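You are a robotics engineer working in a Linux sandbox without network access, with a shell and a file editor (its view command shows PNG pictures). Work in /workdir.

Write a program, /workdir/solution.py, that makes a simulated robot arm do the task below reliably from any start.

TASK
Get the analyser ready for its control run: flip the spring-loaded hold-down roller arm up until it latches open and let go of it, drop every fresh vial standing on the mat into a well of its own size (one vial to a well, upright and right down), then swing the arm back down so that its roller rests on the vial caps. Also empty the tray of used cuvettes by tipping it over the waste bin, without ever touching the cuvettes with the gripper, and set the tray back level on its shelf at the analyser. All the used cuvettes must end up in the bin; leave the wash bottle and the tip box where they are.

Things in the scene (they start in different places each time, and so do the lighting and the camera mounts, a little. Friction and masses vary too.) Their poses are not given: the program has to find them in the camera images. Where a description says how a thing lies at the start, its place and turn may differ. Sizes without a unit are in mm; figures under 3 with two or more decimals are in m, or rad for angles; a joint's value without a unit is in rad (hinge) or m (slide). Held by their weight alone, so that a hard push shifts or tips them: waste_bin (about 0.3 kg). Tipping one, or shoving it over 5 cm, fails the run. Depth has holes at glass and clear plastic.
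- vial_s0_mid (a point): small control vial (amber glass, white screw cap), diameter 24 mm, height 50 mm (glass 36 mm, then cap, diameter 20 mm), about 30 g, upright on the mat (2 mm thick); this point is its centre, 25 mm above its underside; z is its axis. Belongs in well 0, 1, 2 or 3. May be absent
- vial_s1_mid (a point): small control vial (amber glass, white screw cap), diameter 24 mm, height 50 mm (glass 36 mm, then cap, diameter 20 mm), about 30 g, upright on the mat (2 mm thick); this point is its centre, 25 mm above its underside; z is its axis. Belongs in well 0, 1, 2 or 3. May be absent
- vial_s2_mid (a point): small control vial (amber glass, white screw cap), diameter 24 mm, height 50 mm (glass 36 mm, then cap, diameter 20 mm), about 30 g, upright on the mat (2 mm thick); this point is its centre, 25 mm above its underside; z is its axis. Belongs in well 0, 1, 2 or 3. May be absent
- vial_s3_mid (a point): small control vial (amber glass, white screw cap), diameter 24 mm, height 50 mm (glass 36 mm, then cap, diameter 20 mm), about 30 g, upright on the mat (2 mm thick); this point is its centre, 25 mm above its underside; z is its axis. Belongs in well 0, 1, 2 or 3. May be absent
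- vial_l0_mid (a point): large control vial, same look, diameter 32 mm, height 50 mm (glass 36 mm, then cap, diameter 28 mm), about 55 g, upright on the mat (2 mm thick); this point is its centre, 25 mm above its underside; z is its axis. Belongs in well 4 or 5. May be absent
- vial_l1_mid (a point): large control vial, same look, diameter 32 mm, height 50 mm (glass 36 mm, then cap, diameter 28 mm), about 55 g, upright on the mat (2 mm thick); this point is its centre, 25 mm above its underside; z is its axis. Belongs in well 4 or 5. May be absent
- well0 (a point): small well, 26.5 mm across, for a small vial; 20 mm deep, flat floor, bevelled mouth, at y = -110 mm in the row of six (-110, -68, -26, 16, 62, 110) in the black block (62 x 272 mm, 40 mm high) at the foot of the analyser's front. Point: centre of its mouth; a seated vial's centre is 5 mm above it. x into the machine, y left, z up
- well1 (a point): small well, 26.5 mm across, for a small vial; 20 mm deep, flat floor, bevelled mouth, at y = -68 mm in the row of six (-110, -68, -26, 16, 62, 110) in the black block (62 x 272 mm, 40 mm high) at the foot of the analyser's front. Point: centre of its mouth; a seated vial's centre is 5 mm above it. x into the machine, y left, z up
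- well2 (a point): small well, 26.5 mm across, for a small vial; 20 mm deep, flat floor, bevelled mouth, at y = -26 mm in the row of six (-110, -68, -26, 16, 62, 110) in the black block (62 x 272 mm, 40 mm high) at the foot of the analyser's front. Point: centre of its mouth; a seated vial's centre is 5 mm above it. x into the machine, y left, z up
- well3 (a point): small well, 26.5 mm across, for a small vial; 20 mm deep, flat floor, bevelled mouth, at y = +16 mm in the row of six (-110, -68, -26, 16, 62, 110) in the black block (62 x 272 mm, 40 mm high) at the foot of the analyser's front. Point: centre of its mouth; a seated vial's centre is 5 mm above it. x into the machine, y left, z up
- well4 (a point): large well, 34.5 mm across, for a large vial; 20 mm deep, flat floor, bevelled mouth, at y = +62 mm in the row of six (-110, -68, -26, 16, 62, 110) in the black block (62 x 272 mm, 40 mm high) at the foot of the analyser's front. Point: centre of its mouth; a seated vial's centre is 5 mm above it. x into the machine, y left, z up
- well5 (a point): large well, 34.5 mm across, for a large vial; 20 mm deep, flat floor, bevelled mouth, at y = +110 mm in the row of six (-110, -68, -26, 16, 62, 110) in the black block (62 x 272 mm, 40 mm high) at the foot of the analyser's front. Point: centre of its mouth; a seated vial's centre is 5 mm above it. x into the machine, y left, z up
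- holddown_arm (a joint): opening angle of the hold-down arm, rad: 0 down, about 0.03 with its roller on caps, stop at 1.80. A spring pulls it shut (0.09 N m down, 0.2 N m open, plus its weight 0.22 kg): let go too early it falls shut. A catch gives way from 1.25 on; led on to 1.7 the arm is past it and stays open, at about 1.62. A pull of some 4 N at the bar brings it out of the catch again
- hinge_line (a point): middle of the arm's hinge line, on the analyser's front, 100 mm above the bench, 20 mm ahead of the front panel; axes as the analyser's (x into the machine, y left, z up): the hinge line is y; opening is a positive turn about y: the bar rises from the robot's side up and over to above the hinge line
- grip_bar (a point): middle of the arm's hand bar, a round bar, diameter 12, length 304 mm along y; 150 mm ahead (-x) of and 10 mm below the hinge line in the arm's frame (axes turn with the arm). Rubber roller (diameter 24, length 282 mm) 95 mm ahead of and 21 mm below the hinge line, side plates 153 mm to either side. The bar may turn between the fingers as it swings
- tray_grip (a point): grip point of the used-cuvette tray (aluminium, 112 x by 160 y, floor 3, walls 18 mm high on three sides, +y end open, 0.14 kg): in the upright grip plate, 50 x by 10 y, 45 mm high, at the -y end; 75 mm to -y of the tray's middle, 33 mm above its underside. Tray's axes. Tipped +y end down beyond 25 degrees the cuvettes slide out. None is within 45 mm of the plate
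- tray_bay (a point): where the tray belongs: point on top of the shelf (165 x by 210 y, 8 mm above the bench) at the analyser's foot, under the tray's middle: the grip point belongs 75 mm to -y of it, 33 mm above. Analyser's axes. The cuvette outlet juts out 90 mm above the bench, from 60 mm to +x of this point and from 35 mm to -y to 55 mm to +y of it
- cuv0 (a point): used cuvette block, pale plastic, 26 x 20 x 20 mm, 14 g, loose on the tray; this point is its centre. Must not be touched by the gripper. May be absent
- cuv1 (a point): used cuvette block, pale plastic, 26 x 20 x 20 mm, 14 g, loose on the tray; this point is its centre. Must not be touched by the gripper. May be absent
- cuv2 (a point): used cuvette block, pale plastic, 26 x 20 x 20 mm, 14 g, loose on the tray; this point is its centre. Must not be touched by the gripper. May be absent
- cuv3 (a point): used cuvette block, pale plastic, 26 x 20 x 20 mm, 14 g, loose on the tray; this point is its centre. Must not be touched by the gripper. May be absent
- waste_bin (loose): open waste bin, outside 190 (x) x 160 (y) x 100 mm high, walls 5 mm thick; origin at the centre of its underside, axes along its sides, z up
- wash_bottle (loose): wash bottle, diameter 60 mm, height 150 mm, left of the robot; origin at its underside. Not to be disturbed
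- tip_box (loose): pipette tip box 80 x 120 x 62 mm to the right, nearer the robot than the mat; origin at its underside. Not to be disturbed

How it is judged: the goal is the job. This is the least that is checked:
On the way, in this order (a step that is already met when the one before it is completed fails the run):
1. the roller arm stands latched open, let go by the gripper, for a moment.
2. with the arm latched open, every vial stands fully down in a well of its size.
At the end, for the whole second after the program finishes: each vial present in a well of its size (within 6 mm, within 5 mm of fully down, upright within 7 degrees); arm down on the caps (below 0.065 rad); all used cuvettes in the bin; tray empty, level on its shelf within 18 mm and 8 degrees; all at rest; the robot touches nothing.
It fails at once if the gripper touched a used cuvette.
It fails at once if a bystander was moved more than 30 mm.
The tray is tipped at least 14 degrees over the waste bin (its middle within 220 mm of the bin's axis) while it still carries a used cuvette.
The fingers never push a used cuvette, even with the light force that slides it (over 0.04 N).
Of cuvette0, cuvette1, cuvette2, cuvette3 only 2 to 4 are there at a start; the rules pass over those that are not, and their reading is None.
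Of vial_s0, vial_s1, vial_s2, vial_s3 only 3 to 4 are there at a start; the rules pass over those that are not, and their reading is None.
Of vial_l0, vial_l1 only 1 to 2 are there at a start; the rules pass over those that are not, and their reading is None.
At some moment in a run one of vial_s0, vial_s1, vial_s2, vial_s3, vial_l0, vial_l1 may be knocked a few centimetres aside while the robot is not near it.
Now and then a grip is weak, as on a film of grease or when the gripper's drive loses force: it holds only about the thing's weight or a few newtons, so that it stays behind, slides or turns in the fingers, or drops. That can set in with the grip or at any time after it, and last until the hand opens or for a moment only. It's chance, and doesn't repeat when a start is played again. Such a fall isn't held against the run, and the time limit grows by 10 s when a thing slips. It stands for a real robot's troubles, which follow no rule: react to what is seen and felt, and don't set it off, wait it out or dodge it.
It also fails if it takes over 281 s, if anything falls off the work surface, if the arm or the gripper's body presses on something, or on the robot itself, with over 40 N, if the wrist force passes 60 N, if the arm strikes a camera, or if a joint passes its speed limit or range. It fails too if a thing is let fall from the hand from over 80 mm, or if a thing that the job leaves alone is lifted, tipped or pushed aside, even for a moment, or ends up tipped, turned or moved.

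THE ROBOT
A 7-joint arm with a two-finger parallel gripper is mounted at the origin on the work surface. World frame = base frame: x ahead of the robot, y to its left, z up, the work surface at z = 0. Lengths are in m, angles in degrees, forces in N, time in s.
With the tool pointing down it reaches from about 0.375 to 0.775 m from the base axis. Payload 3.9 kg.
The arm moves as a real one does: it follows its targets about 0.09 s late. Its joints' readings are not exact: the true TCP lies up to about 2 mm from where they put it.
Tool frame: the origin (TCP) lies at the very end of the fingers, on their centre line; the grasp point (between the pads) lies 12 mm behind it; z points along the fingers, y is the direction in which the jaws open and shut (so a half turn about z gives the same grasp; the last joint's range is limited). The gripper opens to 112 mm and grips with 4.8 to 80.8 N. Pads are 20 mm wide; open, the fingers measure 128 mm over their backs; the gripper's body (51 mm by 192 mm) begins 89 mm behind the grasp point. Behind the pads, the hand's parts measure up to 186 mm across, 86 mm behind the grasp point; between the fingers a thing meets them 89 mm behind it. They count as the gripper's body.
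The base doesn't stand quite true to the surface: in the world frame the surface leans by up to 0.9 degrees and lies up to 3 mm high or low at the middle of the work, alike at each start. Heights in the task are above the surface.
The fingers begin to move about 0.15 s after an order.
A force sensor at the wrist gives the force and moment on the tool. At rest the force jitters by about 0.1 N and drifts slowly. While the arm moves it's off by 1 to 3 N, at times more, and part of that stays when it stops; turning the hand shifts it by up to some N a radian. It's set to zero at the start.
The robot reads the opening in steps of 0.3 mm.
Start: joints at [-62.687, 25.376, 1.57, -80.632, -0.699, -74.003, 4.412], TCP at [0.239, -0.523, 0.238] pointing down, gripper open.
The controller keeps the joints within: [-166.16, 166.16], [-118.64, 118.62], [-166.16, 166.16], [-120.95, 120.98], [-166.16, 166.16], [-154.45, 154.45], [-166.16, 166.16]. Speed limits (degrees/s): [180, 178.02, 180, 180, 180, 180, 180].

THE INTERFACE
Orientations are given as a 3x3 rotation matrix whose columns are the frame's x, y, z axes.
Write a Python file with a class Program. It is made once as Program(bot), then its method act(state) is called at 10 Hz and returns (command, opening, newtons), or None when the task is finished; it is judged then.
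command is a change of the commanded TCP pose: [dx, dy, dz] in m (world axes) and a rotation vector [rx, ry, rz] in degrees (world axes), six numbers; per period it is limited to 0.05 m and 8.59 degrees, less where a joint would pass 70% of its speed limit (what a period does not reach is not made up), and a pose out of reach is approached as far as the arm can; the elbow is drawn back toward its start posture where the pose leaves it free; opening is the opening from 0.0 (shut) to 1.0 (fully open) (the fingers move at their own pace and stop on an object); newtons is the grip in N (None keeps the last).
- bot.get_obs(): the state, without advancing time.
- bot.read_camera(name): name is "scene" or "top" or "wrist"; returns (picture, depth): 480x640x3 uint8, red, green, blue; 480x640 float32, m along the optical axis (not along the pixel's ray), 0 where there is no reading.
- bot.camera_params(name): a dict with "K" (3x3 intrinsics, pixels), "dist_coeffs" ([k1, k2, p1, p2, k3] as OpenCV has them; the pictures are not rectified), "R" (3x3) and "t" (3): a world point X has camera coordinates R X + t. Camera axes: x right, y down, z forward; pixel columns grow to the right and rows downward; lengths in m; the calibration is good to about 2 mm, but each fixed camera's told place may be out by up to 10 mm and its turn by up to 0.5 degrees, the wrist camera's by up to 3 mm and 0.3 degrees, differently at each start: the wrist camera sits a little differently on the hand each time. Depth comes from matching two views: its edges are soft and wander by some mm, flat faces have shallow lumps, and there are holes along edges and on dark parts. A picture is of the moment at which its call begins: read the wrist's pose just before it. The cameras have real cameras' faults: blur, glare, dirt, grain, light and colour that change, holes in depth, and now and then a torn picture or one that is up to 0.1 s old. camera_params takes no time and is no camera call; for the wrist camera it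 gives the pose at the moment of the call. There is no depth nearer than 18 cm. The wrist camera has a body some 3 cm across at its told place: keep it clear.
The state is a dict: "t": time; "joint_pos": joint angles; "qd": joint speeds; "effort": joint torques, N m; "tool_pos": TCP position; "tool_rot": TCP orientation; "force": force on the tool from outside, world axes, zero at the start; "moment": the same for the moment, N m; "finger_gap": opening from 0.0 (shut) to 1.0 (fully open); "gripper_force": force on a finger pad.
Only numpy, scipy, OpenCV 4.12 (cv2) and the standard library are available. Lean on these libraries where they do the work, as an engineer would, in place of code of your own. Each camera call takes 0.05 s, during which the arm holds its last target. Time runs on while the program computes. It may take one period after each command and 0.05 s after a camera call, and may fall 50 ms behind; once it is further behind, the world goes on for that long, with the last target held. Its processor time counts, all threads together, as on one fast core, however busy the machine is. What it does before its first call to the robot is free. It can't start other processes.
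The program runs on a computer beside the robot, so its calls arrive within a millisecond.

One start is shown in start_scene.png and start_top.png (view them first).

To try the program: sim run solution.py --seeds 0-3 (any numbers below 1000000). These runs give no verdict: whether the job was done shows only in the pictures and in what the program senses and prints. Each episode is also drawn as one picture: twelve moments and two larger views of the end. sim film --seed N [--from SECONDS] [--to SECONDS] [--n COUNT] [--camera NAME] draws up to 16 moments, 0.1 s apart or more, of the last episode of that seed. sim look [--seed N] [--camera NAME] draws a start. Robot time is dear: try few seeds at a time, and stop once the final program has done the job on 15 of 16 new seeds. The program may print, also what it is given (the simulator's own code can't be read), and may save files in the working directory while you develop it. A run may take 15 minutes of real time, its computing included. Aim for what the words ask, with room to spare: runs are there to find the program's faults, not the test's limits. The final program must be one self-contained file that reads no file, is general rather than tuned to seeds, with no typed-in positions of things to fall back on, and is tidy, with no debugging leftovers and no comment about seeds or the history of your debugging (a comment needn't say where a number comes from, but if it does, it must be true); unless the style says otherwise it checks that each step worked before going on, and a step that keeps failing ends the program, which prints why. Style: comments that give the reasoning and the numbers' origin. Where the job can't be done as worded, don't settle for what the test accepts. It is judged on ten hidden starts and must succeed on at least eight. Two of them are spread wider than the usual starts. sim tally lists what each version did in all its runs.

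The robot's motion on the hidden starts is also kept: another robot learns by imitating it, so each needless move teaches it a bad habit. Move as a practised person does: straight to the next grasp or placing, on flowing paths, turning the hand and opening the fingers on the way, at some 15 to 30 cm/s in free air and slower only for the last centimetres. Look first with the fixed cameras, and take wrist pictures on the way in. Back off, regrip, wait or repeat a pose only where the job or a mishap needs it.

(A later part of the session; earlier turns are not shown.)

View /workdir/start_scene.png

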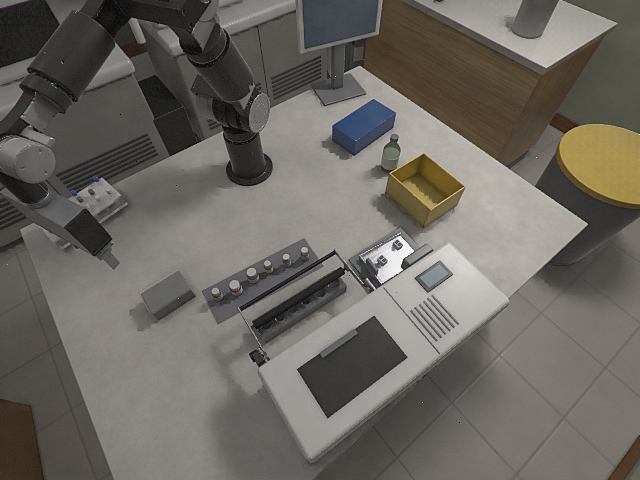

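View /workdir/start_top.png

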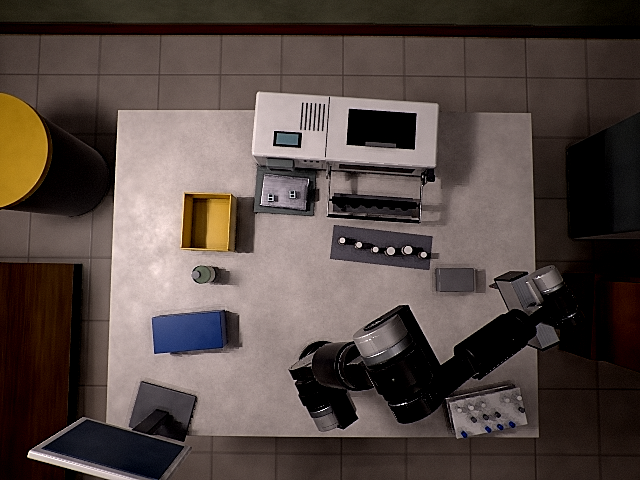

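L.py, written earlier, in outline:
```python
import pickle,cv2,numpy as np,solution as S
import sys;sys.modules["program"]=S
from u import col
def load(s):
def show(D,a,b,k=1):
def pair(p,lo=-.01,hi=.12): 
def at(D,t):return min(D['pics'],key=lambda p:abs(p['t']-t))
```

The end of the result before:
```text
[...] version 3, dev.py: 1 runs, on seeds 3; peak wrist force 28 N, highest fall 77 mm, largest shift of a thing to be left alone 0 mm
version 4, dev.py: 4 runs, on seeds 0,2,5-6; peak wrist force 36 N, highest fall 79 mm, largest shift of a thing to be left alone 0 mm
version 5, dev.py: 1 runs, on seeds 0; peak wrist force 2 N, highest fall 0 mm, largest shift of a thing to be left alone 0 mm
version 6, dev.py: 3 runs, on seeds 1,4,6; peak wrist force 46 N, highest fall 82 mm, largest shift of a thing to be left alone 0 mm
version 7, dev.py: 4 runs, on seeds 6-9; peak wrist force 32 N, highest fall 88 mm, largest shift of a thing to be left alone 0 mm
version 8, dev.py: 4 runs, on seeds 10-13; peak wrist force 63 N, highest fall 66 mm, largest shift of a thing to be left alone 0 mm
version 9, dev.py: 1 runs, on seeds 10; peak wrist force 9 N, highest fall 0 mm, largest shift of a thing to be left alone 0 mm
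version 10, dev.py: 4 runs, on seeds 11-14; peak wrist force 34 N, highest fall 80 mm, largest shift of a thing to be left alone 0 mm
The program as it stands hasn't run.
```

```bash
cd /workdir && grep -v "^ *[0-9.]* s  vial in" all.txt | tail -150; sim --help; sim tally --help
```

```text
  printed:
      0.0 s  found the analyser, the bin and 5 vials
      9.0 s  the arm is latched open
     14.0 s  the vial does not go into its well
     14.0 s  putting the vial back to take it afresh
     15.6 s  the vial stayed behind
     18.3 s  a vial has been moved
    INJECT drop [-0.136  0.007  0.099]
     26.7 s  the vial has dropped
     29.0 s  1 vials seated, 3 loose, 0 of them fallen
     30.6 s  1 vials seated, 4 loose, 1 of them fallen
    INJECT drop [-0.123 -0.159  0.109]
     47.5 s  the vial has dropped
     49.8 s  3 vials seated, 2 loose, 2 of them fallen
     49.8 s  picking up a stray vial
     63.7 s  stopped: the remaining vials lie where the hand cannot get at them
    LOG d/r736626721.pkl
seed 11: ran (38.1 s, 0.15 s of it while the program computed)
  peaks (forces smoothed over 0.04 s; joint_speed as a share of its limit): {'wrist_N': 9.02, 'joint_speed': 0.51}
  printed:
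      0.0 s  found the analyser, the bin and 4 vials
      8.9 s  the arm is latched open
    INJECT drop [-0.185 -0.127  0.113]
     19.9 s  the vial has dropped
     22.2 s  1 vials seated, 3 loose, 1 of them fallen
     24.8 s  putting the vial back to take it afresh
     25.2 s  the vial stayed behind
     36.6 s  stopped: the remaining vials lie where the hand cannot get at them
    LOG d/r671603170.pkl
seed 12: stopped at 24.99 s: the force at the wrist passed 60 N (24.99 s, 0.15 s of it while the program computed)
  peaks (forces smoothed over 0.04 s; joint_speed as a share of its limit): {'wrist_N': 62.7, 'joint_speed': 0.59}
  printed:
      0.0 s  found the analyser, the bin and 5 vials
      9.0 s  the arm is latched open
    INJECT drop [-0.19   0.06   0.111]
     19.4 s  the vial has dropped
     21.6 s  1 vials seated, 4 loose, 1 of them fallen
     24.7 s  putting the vial back to take it afresh
seed 13: stopped at 70.88 s: the force at the wrist passed 60 N (70.88 s, 0.13 s of it while the program computed)
  peaks (forces smoothed over 0.04 s; joint_speed as a share of its limit): {'wrist_N': 61.8, 'joint_speed': 0.69}
  printed:
      0.0 s  found the analyser, the bin and 4 vials
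      8.8 s  the arm is latched open
    INJECT drop [-0.194  0.097  0.099]
     17.4 s  the vial has dropped
     19.6 s  1 vials seated, 3 loose, 1 of them fallen
     30.6 s  picking up a stray vial
     38.4 s  3 vials seated, 1 loose, 1 of them fallen
     38.4 s  picking up a stray vial
     50.7 s  missed the vial
     54.7 s  missed the vial
     58.6 s  missed the vial
     62.6 s  missed the vial
     66.5 s  missed the vial
    INJECT drop [-0.119 -0.028  0.093]
     70.8 s  the vial has dropped
     70.9 s  stopped: the hand has run into something
seed 10 drawn, picture: /workdir/pics/film_26_10.png
seed 11 drawn, picture: /workdir/pics/film_26_11.png
seed 12 drawn, picture: /workdir/pics/film_26_12.png
seed 13 drawn, picture: /workdir/pics/film_26_13.png
4 run
seed 10: ran (39.84 s, 0.09 s of it while the program computed)
  peaks (forces smoothed over 0.04 s; joint_speed as a share of its limit): {'wrist_N': 9.05, 'joint_speed': 0.46}
  printed:
    LOG d/r878744072.pkl
      0.0 s  found the analyser, the bin and 5 vials
      9.0 s  the arm is latched open
    SHOT 12.6917 [-0.0964  0.016 ] 0.024 [-0.0949  0.0155  0.0731]
    SHOT 18.1917 [-0.0952 -0.026 ] 0.024 [-0.0942 -0.0277  0.073 ]
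    SHOT 23.9917 [-0.0952  0.062 ] 0.032 [-0.0943  0.0603  0.0728]
    SHOT 30.7917 [-0.0945  0.11  ] 0.032 [-0.0935  0.1076  0.0729]
    SHOT 37.4917 [-0.0948 -0.11  ] 0.024 [-0.0943 -0.112   0.0727]
     38.5 s  stopped: enough
seed 10 drawn, picture: /workdir/pics/film_27_10.png
1 run
seed 11: ran (37.51 s, 0.16 s of it while the program computed)
  peaks (forces smoothed over 0.04 s; joint_speed as a share of its limit): {'wrist_N': 9.62, 'joint_speed': 0.51}
  printed:
    LOG d/r400030517.pkl
      0.0 s  found the analyser, the bin and 4 vials
      8.9 s  the arm is latched open
    INJECT drop [-0.184 -0.128  0.116]
     20.9 s  the vial has dropped
     23.2 s  1 vials seated, 2 loose, 0 of them fallen
     24.6 s  1 vials seated, 3 loose, 1 of them fallen
     36.2 s  stopped: the remaining vials lie where the hand cannot get at them
seed 12: ran (117.09 s, 0.29 s of it while the program computed)
  peaks (forces smoothed over 0.04 s; joint_speed as a share of its limit): {'wrist_N': 22.52, 'joint_speed': 0.7}
  printed:
    LOG d/r400210967.pkl
      0.0 s  found the analyser, the bin and 5 vials
      9.0 s  the arm is latched open
     15.1 s  the vial has caught on the well's mouth
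    INJECT drop [-0.19   0.06   0.114]
     22.9 s  the vial has dropped
     25.1 s  1 vials seated, 4 loose, 1 of them fallen
     25.1 s  picking up a stray vial
     32.7 s  1 vials seated, 4 loose, 1 of them fallen
     32.7 s  picking up a stray vial
     50.9 s  the vial has caught on the well's mouth
     59.0 s  the vial has caught on the well's mouth
    INJECT drop [-0.121 -0.123  0.11 ]
     65.6 s  the vial has dropped
     67.9 s  3 vials seated, 2 loose, 1 of them fallen
     67.9 s  picking up a stray vial
     77.6 s  3 vials seated, 2 loose, 1 of them fallen
     77.6 s  picking up a stray vial
    104.8 s  the arm is down
    115.7 s  the tray is empty and back on its shelf
    115.7 s  done
seed 13: ran (76.79 s, 0.14 s of it while the program computed)
  peaks (forces smoothed over 0.04 s; joint_speed as a share of its limit): {'wrist_N': 29.02, 'joint_speed': 0.7}
  printed:
    LOG d/r400094523.pkl
      0.0 s  found the analyser, the bin and 4 vials
      8.8 s  the arm is latched open
    INJECT drop [-0.194  0.096  0.1  ]
     18.2 s  the vial has dropped
     20.4 s  1 vials seated, 3 loose, 1 of them fallen
     32.1 s  picking up a stray vial
     39.6 s  3 vials seated, 1 loose, 1 of them fallen
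     39.6 s  picking up a stray vial
    INJECT drop [-0.117 -0.044  0.114]
     54.6 s  the vial has dropped
     56.9 s  4 vials seated, 0 loose, 0 of them fallen
     62.6 s  the arm is down
     75.4 s  the tray is empty and back on its shelf
     75.4 s  done
seed 14: ran (77.92 s, 0.12 s of it while the program computed)
  peaks (forces smoothed over 0.04 s; joint_speed as a share of its limit): {'wrist_N': 33.56, 'joint_speed': 0.7}
  printed:
    LOG d/r400549844.pkl
      0.0 s  found the analyser, the bin and 5 vials
      8.7 s  the arm is latched open
    INJECT drop [-0.181  0.036  0.115]
     19.0 s  the vial has dropped
     21.3 s  1 vials seated, 4 loose, 1 of them fallen
     21.3 s  picking up a stray vial
    INJECT drop [-0.112 -0.116  0.112]
     49.7 s  the vial has caught on the well's mouth
     51.4 s  the vial has caught on the well's mouth
     65.1 s  the arm is down
     76.6 s  the tray is empty and back on its shelf
     76.6 s  done
seed 11 drawn, picture: /workdir/pics/film_31_11.png
seed 12 drawn, picture: /workdir/pics/film_31_12.png
seed 13 drawn, picture: /workdir/pics/film_31_13.png
seed 14 drawn, picture: /workdir/pics/film_31_14.png
4 run
usage: sim [-h] {run,look,film,tally} ...

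positional arguments:
  {run,look,film,tally}

options:
  -h, --help            show this help message and exit
usage: sim tally [-h] [program]

positional arguments:
  program

options:
  -h, --help  show this help message and exit
```

```bash
cd /workdir && cat t1.py; python3 t1.py 2>&1 | tail -40; ls d
```

View /workdir/pics/film_31_14.png

```text
import pickle,time,numpy as np,solution as S
from L import *
class Bot:
    def __init__(s,c):s.c=c;s.i=0
    def camera_params(s,n):return s.c[n+'_p']
    def read_camera(s,n):s.i+=1;return s.c[n][s.i%3]
for i in range(8):
    c=pickle.load(open(f'd/c{i}.pkl','rb'));p=S.Program(Bot(c));p.state=c['st'];t=time.process_time();p.survey();print(time.process_time()-t,p.bot.i,len(p.clutter),p.bin,p.camera_error)
    print([ [len(S.find_caps_from_afar((v:=p.picture(n)).set_frame(S.find_analyser(v)))) for k in range(3)] for n in('top','scene')])
    t=time.process_time();print([None if (g:=p.upright_grasp(v,.0015)) is None else round(np.degrees(g[3])) for v in p.loose],time.process_time()-t)
    t=time.process_time();q=p.plan_tipping(S.pose(-.109,.233,.02,tilt=S.TILT));print(q[0],time.process_time()-t)
D=load(6);P=[p for p in D['pics'] if p['name']=='wrist']
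for i in (7,11,17,20,23):
    v=P[i]['v'];t=time.process_time();u=S.find_upright(v,.002);t1=time.process_time();f=S.find_fallen(v,u);print(i,t1-t,time.process_time()-t1,[(x.centre,x.dia) for x in u],f)
for i in(-5,-4,-3,-1):
    t=time.process_time();print(S.find_tray(P[i]['v'],[-.074,.233,0]),time.process_time()-t)
[-0.2515  0.3437  0.134   0.     -0.      0.1745] 0.035844984999999774
  0.0 s  found the analyser, the bin and 4 vials
0.7323322750000001 5 2187 [-0.2738  0.6045 -0.0704] [-0.0022  0.0003  0.    ]
[[4, 4, 4], [4, 4, 4]]
[50, 35, 0, 0] 0.07329523499999979
[-0.2738  0.4195  0.134   0.     -0.      0.1745] 0.03224537400000038
  0.0 s  found the analyser, the bin and 6 vials
0.7342243430000002 5 4068 [-0.0743  0.527   0.0392] [ 0.0003 -0.0002  0.    ]
[[6, 6, 6], [6, 6, 6]]
[65, 25, 60, 0, 0, 0] 0.11917028299999899
[-0.1065  0.3448  0.134  -0.1745 -0.      0.1745] 0.040201202000000436
  0.0 s  found the analyser, the bin and 5 vials
0.7376879929999998 5 3881 [-0.1492  0.5744 -0.0542] [ 0.0005 -0.0003  0.    ]
[[5, 5, 5], [5, 5, 5]]
[60, 30, -10, 0, 0] 0.12839069800000047
[-0.1492  0.3894  0.134   0.     -0.      0.1745] 0.04938838800000056
  0.0 s  found the analyser, the bin and 5 vials
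0.6071149780000002 5 2677 [-0.2704  0.5756 -0.1218] [0.0021 0.0008 0.    ]
[[5, 5, 5], [5, 4, 4]]
[0, 15, 0, 80, 60] 0.07817556100000012
[-0.2704  0.3906  0.134   0.     -0.      0.1745] 0.021866580999999385
  0.0 s  found the analyser, the bin and 6 vials
0.7294859969999994 5 8791 [-0.1764  0.6194  0.0029] [-0.0001  0.0007  0.    ]
[[6, 6, 6], [6, 6, 6]]
[0, 0, 20, 0, 0, 45] 0.1780339650000009
[-0.1764  0.4344  0.134   0.     -0.      0.1745] 0.041113941000000764
  0.0 s  found the analyser, the bin and 6 vials
0.7024902480000002 5 2247 [-0.1972  0.5665  0.0267] [-0.0003 -0.001   0.    ]
[[6, 6, 6], [6, 6, 6]]
[0, 0, 5, 15, 0, 50] 0.14376147700000175
[-0.1972  0.3815  0.134   0.     -0.      0.1745] 0.03787901900000179
7 0.031238985999998192 0.305301515 [(array([-0.1923, -0.2321,  0.027 ]), 0.032), (array([-0.2165, -0.1258,  0.027 ]), 0.024), (array([-0.2028, -0.183 ,  0.027 ]), 0.024), (array([-0.2227, -0.0743,  0.027 ]), 0.024)] []
11 0.04044470200000205 0.03424212799999893 [(array([-0.155 , -0.2915,  0.027 ]), 0.032), (array([-0.1897, -0.2383,  0.027 ]), 0.032), (array([-0.2207, -0.0813,  0.027 ]), 0.024), (array([-0.2141, -0.1321,  0.027 ]), 0.024), (array([-0.2005, -0.1894,  0.027 ]), 0.024)] []
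17 0.023729637999998943 0.2956418009999986 [(array([-0.1552, -0.2784,  0.027 ]), 0.032), (array([-0.1894, -0.2374,  0.027 ]), 0.032), (array([-0.1451, -0.3167,  0.027 ]), 0.024), (array([-0.2   , -0.1891,  0.027 ]), 0.024)] [Vial(centre=array([-0.0874, -0.1149,  0.0593]), dia=0.024, axis=array([ 0.7493, -0.6618, -0.0251]))]
20 0.021618802999999076 0.1436378850000004 [(array([-0.1555, -0.2782,  0.027 ]), 0.032), (array([-0.1891, -0.2379,  0.027 ]), 0.032), (array([-0.1453, -0.3166,  0.027 ]), 0.024)] []
23 0.01286108600000091 0.5262779079999973 [] [Vial(centre=array([-0.0931, -0.1073,  0.0657]), dia=0.024, axis=array([0.0692, 0.0992, 0.9927]))]
[-0.0682  0.2337 -0.0225  0.0073  1.    ] 0.0697541039999976
[-0.0682  0.2336 -0.0295  0.0072  1.    ] 0.06381980900000173
[-0.0722  0.2338 -0.0051  0.0075  0.    ] 0.07574203999999796
[-0.0721  0.2338 -0.0036  0.0075  0.    ] 0.06955271500000038
c0.pkl
c1.pkl
c2.pkl
c3.pkl
c4.pkl
c5.pkl
c6.pkl
c7.pkl
ex.pkl
s0.pkl
s1.pkl
s10.pkl
s11.pkl
s12.pkl
s13.pkl
s14.pkl
s2.pkl
s4.pkl
s5.pkl
s6.pkl
s7.pkl
s8.pkl
s9.pkl
```

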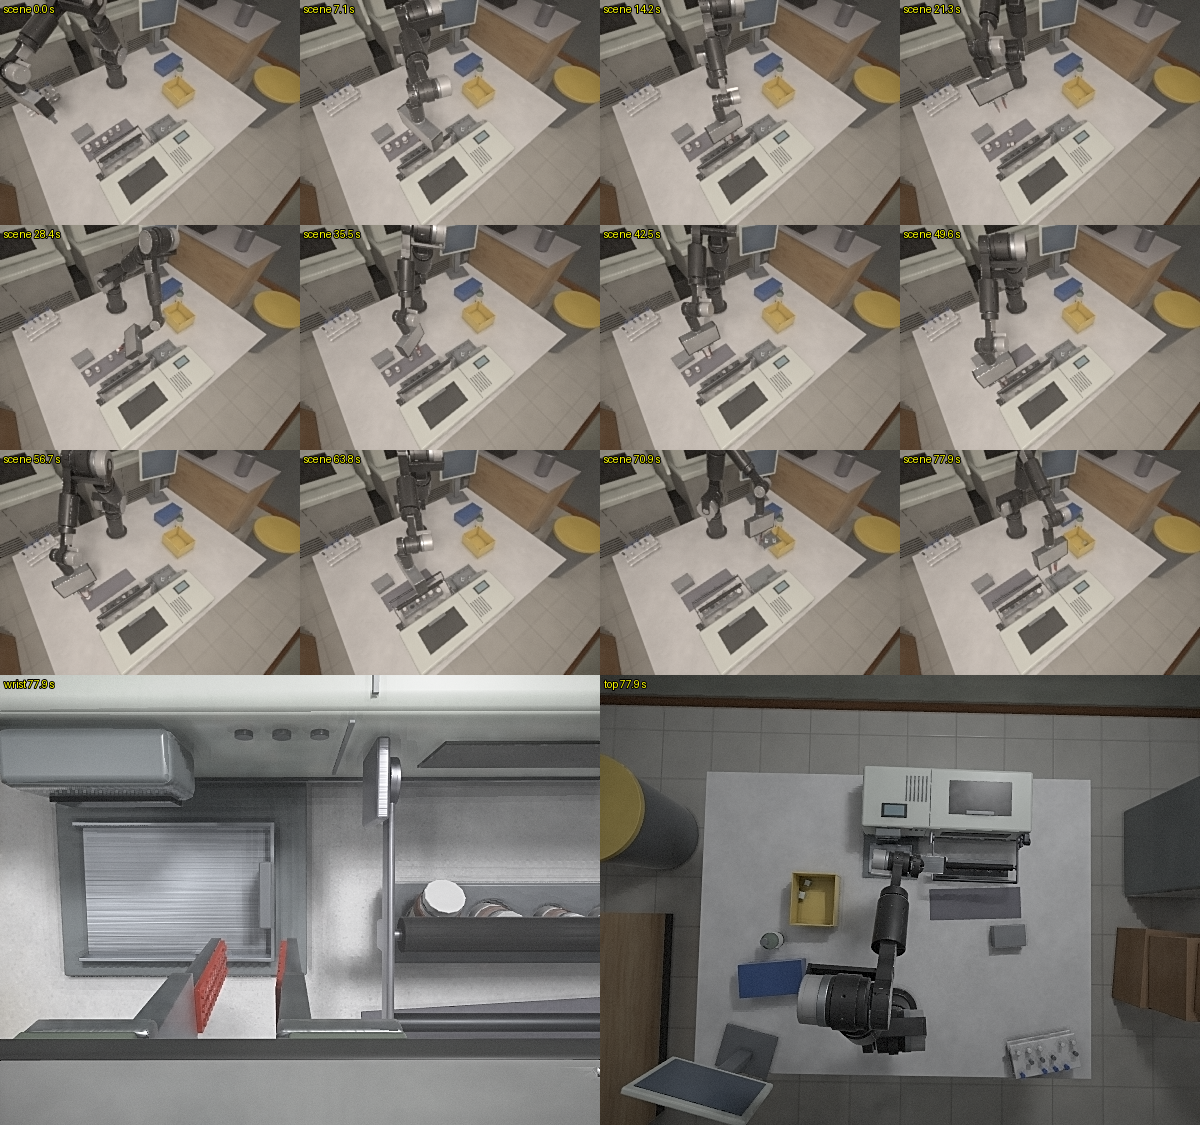

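```bash
cd /workdir && tail -32 out.txt; python3 -c "
from L import *
D=load(14)
print([round(p['t'],1) for p in D['pics']])
p=D['pics'][-1];cv2.imwrite('pics/a.png',np.vstack([pair(D['pics'][-1]),pair(D['pics'][-4])]))
show(D,47,65.5,2)
"; cat exp3.py
```

View /workdir/pics/a.png

```text
    INJECT drop [-0.117 -0.044  0.114]
     54.6 s  the vial has dropped
     56.9 s  4 vials seated, 0 loose, 0 of them fallen
     62.6 s  the arm is down
     75.4 s  the tray is empty and back on its shelf
     75.4 s  done
seed 14: ran (77.92 s, 0.12 s of it while the program computed)
  peaks (forces smoothed over 0.04 s; joint_speed as a share of its limit): {'wrist_N': 33.56, 'joint_speed': 0.7}
  printed:
    LOG d/r400549844.pkl
      0.0 s  found the analyser, the bin and 5 vials
      8.7 s  the arm is latched open
     13.6 s  vial in well 4
    INJECT drop [-0.181  0.036  0.115]
     19.0 s  the vial has dropped
     21.3 s  1 vials seated, 4 loose, 1 of them fallen
     21.3 s  picking up a stray vial
     38.4 s  vial in well 3
     44.0 s  vial in well 2
    INJECT drop [-0.112 -0.116  0.112]
     49.7 s  the vial has caught on the well's mouth
     51.4 s  the vial has caught on the well's mouth
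     53.1 s  vial in well 0
     59.1 s  vial in well 5
     65.1 s  the arm is down
     76.6 s  the tray is empty and back on its shelf
     76.6 s  done
seed 11 drawn, picture: /workdir/pics/film_31_11.png
seed 12 drawn, picture: /workdir/pics/film_31_12.png
seed 13 drawn, picture: /workdir/pics/film_31_13.png
seed 14 drawn, picture: /workdir/pics/film_31_14.png
4 run
[0.0, 0.1, 0.1, 0.1, 0.2, 2.2, 2.3, 2.5, 8.4, 8.6, 8.7, 9.6, 9.7, 9.9, 15.4, 15.6, 15.7, 21.0, 21.1, 21.3, 33.9, 34.1, 34.2, 40.1, 40.2, 40.4, 45.6, 45.8, 45.9, 54.7, 54.8, 55.0, 67.3, 67.5, 67.6, 76.3, 76.4, 76.6]
47.07 [-218.4 -104.2   25.2] [0.7 0.5 5.3] [-0.  0. 10.] F [0.1 0.3 0.6] gap 23.5 gf 15.0 [ -43   35    0 -102   13  -36  -52]
47.27 [-219.6 -103.5   27.3] [ 1.9 -0.2 19.4] [-0.  0. 10.] F [ 0.9 -0.4 -1.2] gap 23.5 gf 15.0 [ -43   35    0 -102   13  -36  -52]
47.47 [-219.9 -102.4   45.1] [ 2.1 -1.2 17.9] [-0.  0. 10.] F [ 0.9  0.5 -0.4] gap 23.5 gf 15.0 [ -43   33    0 -102   12  -39  -51]
47.67 [-218.7 -104.1   63.5] [ 1.4  0.4 21.2] [-0.  0. 10.] F [ 0.7  0.6 -0.7] gap 23.5 gf 15.0 [ -43   32    0 -101   12  -41  -51]
47.87 [-218.1 -105.6   87.4] [27.4  0.4 20.6] [-0.  0. 10.] F [-0.3  0.4 -0.1] gap 23.5 gf 15.0 [ -43   30   -1 -100   11  -44  -49]
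48.07 [-188.4 -112.2  114. ] [52.8  4.  -6. ] [-0.  0. 10.] F [-0.2 -0.2  1.6] gap 23.5 gf 15.0 [-41  30  -1 -95  10 -47 -46]
48.27 [-134.  -115.2  114.7] [ 36.4   4.7 -15.6] [-0.  0. 10.] F [ 1.6  0.4 -0.8] gap 23.5 gf 15.0 [-39  34   0 -88   8 -50 -41]
48.47 [-100.7 -115.1  102.1] [  4.6   4.6 -23.1] [-0.  0. 10.] F [ 2.2 -0.4  0.3] gap 23.5 gf 15.0 [-37  37   1 -83   7 -51 -39]
48.67 [ -96.9 -113.5   80.8] [ 0.8  3.  -8.8] [-0.  0. 10.] F [ 1.1  0.1 -0.8] gap 35.7 gf 0.0 [-37  39   2 -84   7 -49 -39]
48.87 [ -96.1 -111.2   71.8] [ 0.   0.7 -6.8] [-0.  0. 10.] F [0.9 0.8 0.4] gap 24.5 gf 0.0 [-37  40   2 -84   7 -48 -39]
49.07 [ -93.8 -110.7   70.1] [-3.1  1.1 -1. ] [-0.  0. 10.] F [-3.7  5.7 28.4] gap 23.1 gf 16.2 [-37  40   2 -84   7 -48 -39]
49.27 [ -93.9 -110.    69.5] [-3.8  1.3 -1. ] [-0.  0. 10.] F [-0.4  4.4 28.7] gap 23.5 gf 16.3 [-37  40   2 -85   7 -48 -39]
49.47 [ -93.7 -108.5   68.3] [-4.8  0.7 -1. ] [-0.  0. 10.] F [-0.2  5.3 30.9] gap 24.1 gf 16.9 [-37  40   2 -85   7 -47 -39]
49.67 [ -92.5 -106.4   66.8] [-6.2 -1.2  2.8] [-0.  0. 10.] F [ 6.5  5.7 25.4] gap 24.1 gf 16.2 [-37  40   3 -85   7 -47 -39]
49.87 [ -97.9 -105.3   64.9] [ 0.3 -3.4 16.9] [-0.  0. 10.] F [ 1.7  0.3 -2.1] gap 23.8 gf 14.0 [-37  40   3 -85   6 -47 -38]
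50.07 [ -99.9 -107.8   77.5] [ 2.5 -1.2  3. ] [-0.  0. 10.] F [ 1.1 -0.   0.8] gap 23.5 gf 14.3 [-38  39   3 -85   6 -49 -38]
50.27 [ -98.8 -109.5   80.9] [ 1.4  0.5 -7.4] [-0.  0. 10.] F [ 0.5  0.4 -0.8] gap 23.5 gf 14.3 [-38  39   3 -85   6 -49 -38]
50.47 [ -96.3 -111.4   77. ] [ -1.1   2.4 -10.5] [-0.  0. 10.] F [ 0.7 -0.2  0.2] gap 23.5 gf 14.3 [-38  39   3 -85   6 -48 -38]
50.67 [ -96.2 -111.3   69.5] [-1.7  2.7 -1. ] [-0.  0. 10.] F [-4.6  4.8 31.7] gap 23.1 gf 16.2 [-38  39   3 -85   6 -47 -38]
50.87 [ -95.7 -112.    69.2] [-3.1  4.1 -1. ] [-0.  0. 10.] F [-4.4  5.2 30.4] gap 23.1 gf 16.0 [-38  39   3 -85   6 -47 -38]
51.07 [ -96.3 -111.3   68.8] [-3.4  4.3 -1. ] [-0.  0. 10.] F [-0.2  2.3 30. ] gap 23.5 gf 16.3 [-38  39   3 -85   6 -47 -38]
51.27 [ -96.8 -111.1   68.7] [-3.9  4.8 -1. ] [-0.  0. 10.] F [ 1.   1.  29.6] gap 23.5 gf 16.5 [-38  39   3 -85   6 -47 -38]
51.47 [ -97.3 -110.6   68.8] [-2.   3.2 11.4] [-0.  0. 10.] F [ 1.4  0.8 15.6] gap 23.5 gf 15.6 [-38  39   3 -86   6 -47 -38]
51.67 [-102.  -106.6   73.4] [ 3.  -1.1  7.1] [-0.  0. 10.] F [ 0.1  0.6 -0.9] gap 23.1 gf 14.7 [-38  39   4 -86   6 -48 -38]
51.87 [-101.9 -108.    78.2] [ 2.9  0.3 -4.7] [-0.  0. 10.] F [ 0.3  0.4 -0.6] gap 23.1 gf 14.7 [-38  38   4 -85   6 -49 -38]
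52.07 [ -97.4 -110.3   77.2] [ -1.5   2.6 -10.7] [-0.  0. 10.] F [ 0.9 -0.1  0.2] gap 23.1 gf 14.7 [-38  39   4 -85   6 -48 -38]
52.27 [ -98.2 -109.2   68.1] [-1.  2. -1.] [-0.  0. 10.] F [-2.9  7.9 26.1] gap 23.1 gf 15.9 [-38  39   4 -86   6 -47 -38]
52.47 [ -99.3 -108.    66.2] [-0.1  1.4 -3.3] [-0.  0. 10.] F [1.4 0.1 0.3] gap 23.1 gf 14.5 [-38  39   4 -86   6 -47 -38]
52.67 [ -99.8 -107.9   62.4] [ 0.3  1.3 -6.4] [-0.  0. 10.] F [2.2 1.3 0.7] gap 23.1 gf 14.5 [-38  39   4 -86   6 -46 -38]
52.87 [ -99.3 -108.2   54.6] [ 0.2  1.4 -7.7] [-0.  0. 10.] F [ 3.5 -1.3  1.9] gap 23.1 gf 14.6 [-38  40   4 -86   6 -45 -38]
53.07 [ -97.9 -110.5   50. ] [-1.2  3.7  1.1] [-0.  0. 10.] F [ 1.7 -2.  16.6] gap 23.1 gf 15.2 [-38  40   4 -87   5 -45 -38]
53.27 [ -99.2 -109.7   49.4] [0.1 2.9 1.7] [-0.  0. 10.] F [-0.3  0.5  0.2] gap 25.8 gf 0.0 [-38  40   4 -87   5 -45 -38]
53.47 [-100.8 -107.6   48.7] [-0.4  0.3 15.9] [-0.  0. 10.] F [ 0.1 -0.   0. ] gap 31.7 gf 0.0 [-38  40   4 -87   5 -45 -38]
53.67 [-107.  -105.2   60.3] [-0.9 -3.6 44.8] [-0.  0. 10.] F [-0.6  0.2 -2.2] gap 32.1 gf 0.0 [-39  39   4 -87   5 -47 -38]
53.87 [-113.2 -108.5  105.8] [-23.9 -10.   43.6] [-0.  0. 10.] F [ 2.1  0.3 -0.3] gap 32.1 gf 0.0 [-39  36   4 -85   5 -51 -38]
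54.07 [-139.7 -120.9  150.7] [-47.6 -15.2  12.1] [-0.  0. 10.] F [ 2.5 -0.1  1.7] gap 32.1 gf 0.0 [-42  31   4 -86   6 -55 -41]
54.27 [-190.5 -138.6  163.1] [-45.  -14.5   4.9] [-0.  0. 10.] F [ 0.3  0.5 -0.4] gap 32.1 gf 0.0 [-46  28   3 -89   7 -56 -46]
54.47 [-237.4 -155.6  167. ] [-15.9  -4.9 -12.8] [-0.  0. 10.] F [-0.6 -0.5  0.4] gap 32.1 gf 0.0 [-50  26   3 -92   8 -56 -51]
54.67 [-252.6 -162.   155.7] [  2.8   1.5 -21.4] [-0.  0. 10.] F [0.7 0.3 0.4] gap 32.1 gf 0.0 [-52  26   2 -93   9 -54 -54]
54.97 [-251.5 -162.8  131.6] [  5.2   2.2 -17.7] [-0.  0. 10.] F [0.4 0.3 0.3] gap 32.1 gf 0.0 [-52  28   2 -94   9 -51 -54]
55.22 [-247.  -163.2  109.8] [  7.1   2.3 -32.3] [-0.  0. 10.] F [0.4 0.1 0.6] gap 34.7 gf 0.0 [-51  30   2 -95   9 -49 -54]
55.42 [-243.8 -164.3   73.3] [  8.5   3.4 -22.5] [-0.  0. 10.] F [ 1.   0.8 -0.6] gap 42.0 gf 0.0 [-51  33   2 -96  10 -44 -54]
55.62 [-238.  -163.3   46.8] [  6.4   2.5 -16.6] [-0.  0. 10.] F [0.8 0.2 0.3] gap 42.0 gf 0.0 [-51  36   3 -97  10 -41 -54]
55.82 [-233.3 -161.9   28.1] [ 2.3  1.1 -1.1] [-0.  0. 10.] F [ 0.8  0.6 -1. ] gap 42.0 gf 0.0 [-51  37   3 -97  10 -39 -54]
56.02 [-232.5 -161.7   25.3] [1.4 0.8 1.7] [-0.  0. 10.] F [ 0.8  0.3 -0.1] gap 39.4 gf 0.0 [-51  38   3 -97  10 -39 -54]
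56.22 [-232.3 -161.6   25.3] [ 1.2  0.7 12.8] [-0.  0. 10.] F [0.6 0.  0.2] gap 31.4 gf 15.0 [-51  38   3 -97  10 -39 -54]
56.42 [-233.9 -158.2   33.7] [ 2.9 -2.7 20.2] [-0.  0. 10.] F [ 0.8  0.2 -1.8] gap 31.4 gf 15.0 [-51  37   3 -97  10 -41 -54]
56.62 [-230.4 -159.4   53.7] [-0.6 -1.5 16. ] [-0.  0. 10.] F [ 1.1 -0.3 -0.8] gap 31.4 gf 15.0 [-50  35   3 -96  10 -42 -54]
56.82 [-231.1 -160.3   71.2] [ 2.4  4.3 26.9] [-0.  0. 10.] F [ 0.1 -0.3 -1.7] gap 31.4 gf 15.0 [-50  34   3 -96   9 -45 -53]
57.02 [-228.  -154.5   99.4] [17.1 34.6  8.6] [-0.  0. 10.] F [-0.7 -1.1 -1. ] gap 31.4 gf 15.0 [-49  31   3 -95   9 -47 -52]
57.22 [-207.4 -116.8  110.8] [21.  46.3 -2.8] [-0.  0. 10.] F [ 0.9 -1.2 -0.6] gap 31.4 gf 15.0 [-45  29   2 -97   9 -47 -47]
57.42 [-182.6  -66.2  110.2] [20.5 45.  -2.2] [-0.  0. 10.] F [ 0.6  0.7 -0.6] gap 31.4 gf 15.0 [ -39   27    2 -100    8  -45  -41]
57.62 [-158.2  -16.5  110.3] [20.5 44.7 -2.3] [-0.  0. 10.] F [ 1.2 -0.5 -0.6] gap 31.4 gf 15.0 [ -32   26    1 -101    8  -44  -35]
57.82 [-133.9   33.1  110.3] [20.4 44.4 -2.3] [-0.  0. 10.] F [ 0.2 -0.4 -0.3] gap 31.4 gf 15.0 [ -26   26    1 -102    7  -43  -28]
58.02 [-111.    82.   110.4] [ 13.2  27.1 -12. ] [-0.  0. 10.] F [ 1.6 -0.2 -0.5] gap 31.4 gf 15.0 [ -19   26    1 -102    5  -42  -22]
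58.22 [-94.  110.1 103.3] [ -3.4   0.  -24.3] [-0.  0. 10.] F [2.5 1.5 0.9] gap 31.4 gf 15.0 [ -16   27    0 -102    5  -40  -18]
58.42 [-97.7 109.5  79.1] [ 0.4  0.6 -7.1] [-0.  0. 10.] F [-0.5  0.2 -1.8] gap 31.4 gf 15.0 [ -16   29    0 -103    5  -38  -18]
58.62 [-97.9 108.8  71. ] [ 0.6  1.3 -6. ] [-0.  0. 10.] F [ 1.2  0.3 -0.7] gap 31.4 gf 15.0 [ -16   29    0 -104    5  -37  -18]
58.82 [-98.2 108.8  63.5] [ 0.9  1.3 -5.5] [-0.  0. 10.] F [ 0.6 -0.3 -1.1] gap 31.4 gf 15.0 [ -16   30    0 -104    5  -36  -18]
59.02 [-95.8 108.2  57.8] [-1.5  1.9  0. ] [-0.  0. 10.] F [ 2.6  2.6 10.1] gap 31.4 gf 15.0 [ -16   31    0 -104    6  -35  -18]
59.22 [-94.8 108.   56.5] [-2.5  2.1  1.4] [-0.  0. 10.] F [ 5.2  3.9 12.1] gap 31.4 gf 15.0 [ -16   31    0 -104    6  -35  -19]
59.42 [-97.9 106.9  56. ] [-0.1  3.2  5.1] [-0.  0. 10.] F [ 1.2 -0.1  0.1] gap 39.4 gf 0.0 [ -16   31    0 -104    6  -35  -19]
59.62 [-102.   109.1   57.7] [-1.1  1.  29.5] [-0.  0. 10.] F [ 0.5  0.4 -1.3] gap 40.0 gf 0.0 [ -15   31    0 -104    6  -36  -19]
59.82 [-109.4  110.4   87.1] [-3.2 -2.2 49. ] [-0.  0. 10.] F [ 0.6 -0.2 -1. ] gap 40.0 gf 0.0 [ -15   27   -1 -104    6  -40  -19]
60.02 [-116.1  110.7  136.4] [ -0.3 -17.1  30.9] [-1.  0. 10.] F [0.2 1.2 0.5] gap 42.7 gf 0.0 [ -15   23   -1 -102    6  -46  -19]
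60.22 [-117.6   97.5  167.9] [  8.8 -20.3  26.1] [-10.   0.   8.] F [-0.1  0.2 -1.6] gap 46.0 gf 0.0 [-16  21  -2 -99   6 -50 -18]
60.42 [-110.4   76.9  199. ] [ 11.6 -12.9  23.6] [-23.   0.   6.] F [ 0.5  0.3 -0.8] gap 46.0 gf 0.0 [-15  22  -4 -93   4 -57  -8]
60.62 [-100.1   64.3  227.5] [ 11.4 -13.4  23.6] [-35.   0.   3.] F [-0.1  1.2  1.2] gap 46.0 gf 0.0 [-15  24  -6 -86   3 -65   4]
60.82 [-89.   53.6 256.2] [ 11.8 -15.9  21.4] [-47.   0.   1.] F [ 0.  -0.5 -0.6] gap 46.0 gf 0.0 [-15  27  -7 -77   3 -73  16]
61.02 [-76.1  40.5 281.9] [ 18.8 -15.4   8.7] [-61.   0.   0.] F [-0.4 -0.5  0.7] gap 46.0 gf 0.0 [-16  30  -7 -68   4 -81  27]
61.22 [-55.5  27.7 293.7] [ 23.3 -14.3  -1.1] [-74.   0.  -0.] F [ 0.3 -0.6  0.4] gap 46.0 gf 0.0 [-17  34  -7 -61   5 -86  40]
61.42 [-30.4  16.6 295.6] [ 20.8 -13.4  -1.7] [-86.   0.  -0.] F [ 0.1 -0.9 -0.7] gap 46.0 gf 0.0 [-18  38  -7 -54   5 -89  53]
61.62 [-10.4   4.3 296.7] [  7.8  -4.3 -20.1] [-90.   0.  -0.] F [-0.4 -0.  -0.1] gap 46.0 gf 0.0 [-18  41  -7 -47   6 -92  64]
61.82 [ -3.3   3.  278.2] [  0.7  -3.  -27.3] [-90.   0.  -0.] F [-0.9 -0.2 -0.3] gap 46.0 gf 0.0 [-19  42  -7 -48   5 -90  67]
62.02 [ -3.5   3.  253.1] [  0.8  -3.  -16.8] [-90.   0.  -0.] F [-0.1 -0.1  0.8] gap 46.0 gf 0.0 [-19  42  -6 -52   5 -86  68]
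62.22 [ -3.6   1.  237.7] [ 1.  -1.  -1.4] [-90.   0.  -0.] F [ 0.  -0.2 -1. ] gap 46.0 gf 0.0 [-19  42  -5 -53   4 -84  68]
62.42 [ -3.7  -0.7 235.1] [1.1 0.7 1.2] [-90.   0.  -0.] F [-0.1  0.   0.2] gap 32.4 gf 0.0 [-20  42  -4 -54   4 -84  68]
62.62 [ -3.1  -1.  233.1] [-0.8  1.   4.5] [-90.   0.  -0.] F [0.9 1.5 9. ] gap 11.6 gf 11.6 [-20  42  -3 -54   3 -84  69]
62.82 [ -4.5  -1.  233.1] [-8.9  1.   4.9] [-90.   0.  -0.] F [ 3.6 -0.2  3.3] gap 11.6 gf 12.0 [-21  42  -2 -54   2 -84  69]
63.02 [-17.   -1.  232.8] [-14.5   1.    1.8] [-90.   0.  -0.] F [ 1.9 -1.8 -6.6] gap 11.6 gf 12.0 [-21  40  -2 -57   2 -83  69]
63.22 [-35.1  -1.  230.1] [-20.7   1.   -3.2] [-90.   0.  -0.] F [-0.9 -6.2 -1.7] gap 11.6 gf 12.0 [-21  38  -2 -62   2 -80  68]
63.42 [-60.1  -1.3 222.5] [-22.9   1.3  -9.6] [-90.   0.  -0.] F [ 0.1 -2.7 -1.5] gap 11.6 gf 12.0 [-22  35  -2 -68   2 -77  67]
63.62 [-87.1  -1.5 208.3] [-21.6   1.5 -16.6] [-90.   0.  -0.] F [-1.  -3.6 -0.9] gap 11.6 gf 12.0 [-22  33  -3 -74   2 -73  66]
63.82 [-112.3   -1.8  186.8] [-16.9   1.8 -21.5] [-90.   0.  -0.] F [ 0.2 -5.7 -1. ] gap 11.6 gf 12.0 [-23  31  -3 -80   3 -69  64]
64.02 [-131.6   -2.1  160.4] [-10.9   2.1 -22.7] [-90.   0.  -0.] F [ 0.5 -5.6 -1.6] gap 11.6 gf 12.0 [-23  31  -4 -86   3 -64  63]
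64.22 [-142.    -2.4  137.3] [ -6.5   2.4 -24.4] [-90.   0.  -0.] F [ 4.  -5.4 -2.5] gap 11.6 gf 12.0 [-24  31  -4 -89   3 -59  62]
64.42 [-147.8   -2.8  114.7] [ -1.7   2.8 -19.8] [-90.   0.  -0.] F [ 5.3  0.5 -2.5] gap 11.6 gf 12.0 [-24  32  -4 -92   3 -56  62]
64.62 [-149.7   -2.8   96.1] [  0.5   2.8 -10.6] [-90.   0.  -0.] F [ 3.5 -3.5 -0.6] gap 11.6 gf 12.0 [-24  33  -4 -93   3 -54  62]
64.82 [-149.7   -2.9   87. ] [ 0.6  2.9 -1.5] [-90.   0.  -0.] F [ 0.9 -2.7 13.3] gap 11.6 gf 12.0 [-24  34  -3 -93   3 -53  62]
65.02 [-151.    -0.3   84.7] [1.9 0.3 0.8] [-90.   0.  -0.] F [-0.2  0.2 -0.4] gap 25.1 gf 0.0 [-24  34  -3 -93   3 -53  62]
65.22 [-150.5    0.3   84.3] [ 1.4 -0.3 14.6] [-90.   0.  -0.] F [-0.1  0.4  0. ] gap 35.7 gf 0.0 [-24  34  -3 -93   3 -53  62]
65.42 [-154.     1.2   95.4] [ 4.9 -1.2 44. ] [-90.   0.  -0.] F [-0.3  0.1 -1.5] gap 36.0 gf 0.0 [-25  33  -3 -93   3 -55  63]
_Q=Program
class Program(_Q):
    n=0; drop=0; armed=True; carries=0
    def act(s,st):
        r=super().act(st)
        if r is None: return r
        holding=s.gap_order==0 and .018<s.gap<.034 and abs(s.target[5]-TILT)<.01
        if s.gap_order>0: s.armed=True
        if holding and s.armed and s.n<2 and s.tcp[2]>.09 and s.tcp[0]>(-.2,-.125)[s.n] and len(s.seated)>=1+2*s.n:
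            s.drop=2; s.n+=1; s.armed=False; print('INJECT drop',s.tcp.round(3))
        if s.drop: s.drop-=1; return r[0],.34,r[2]
        return r
```

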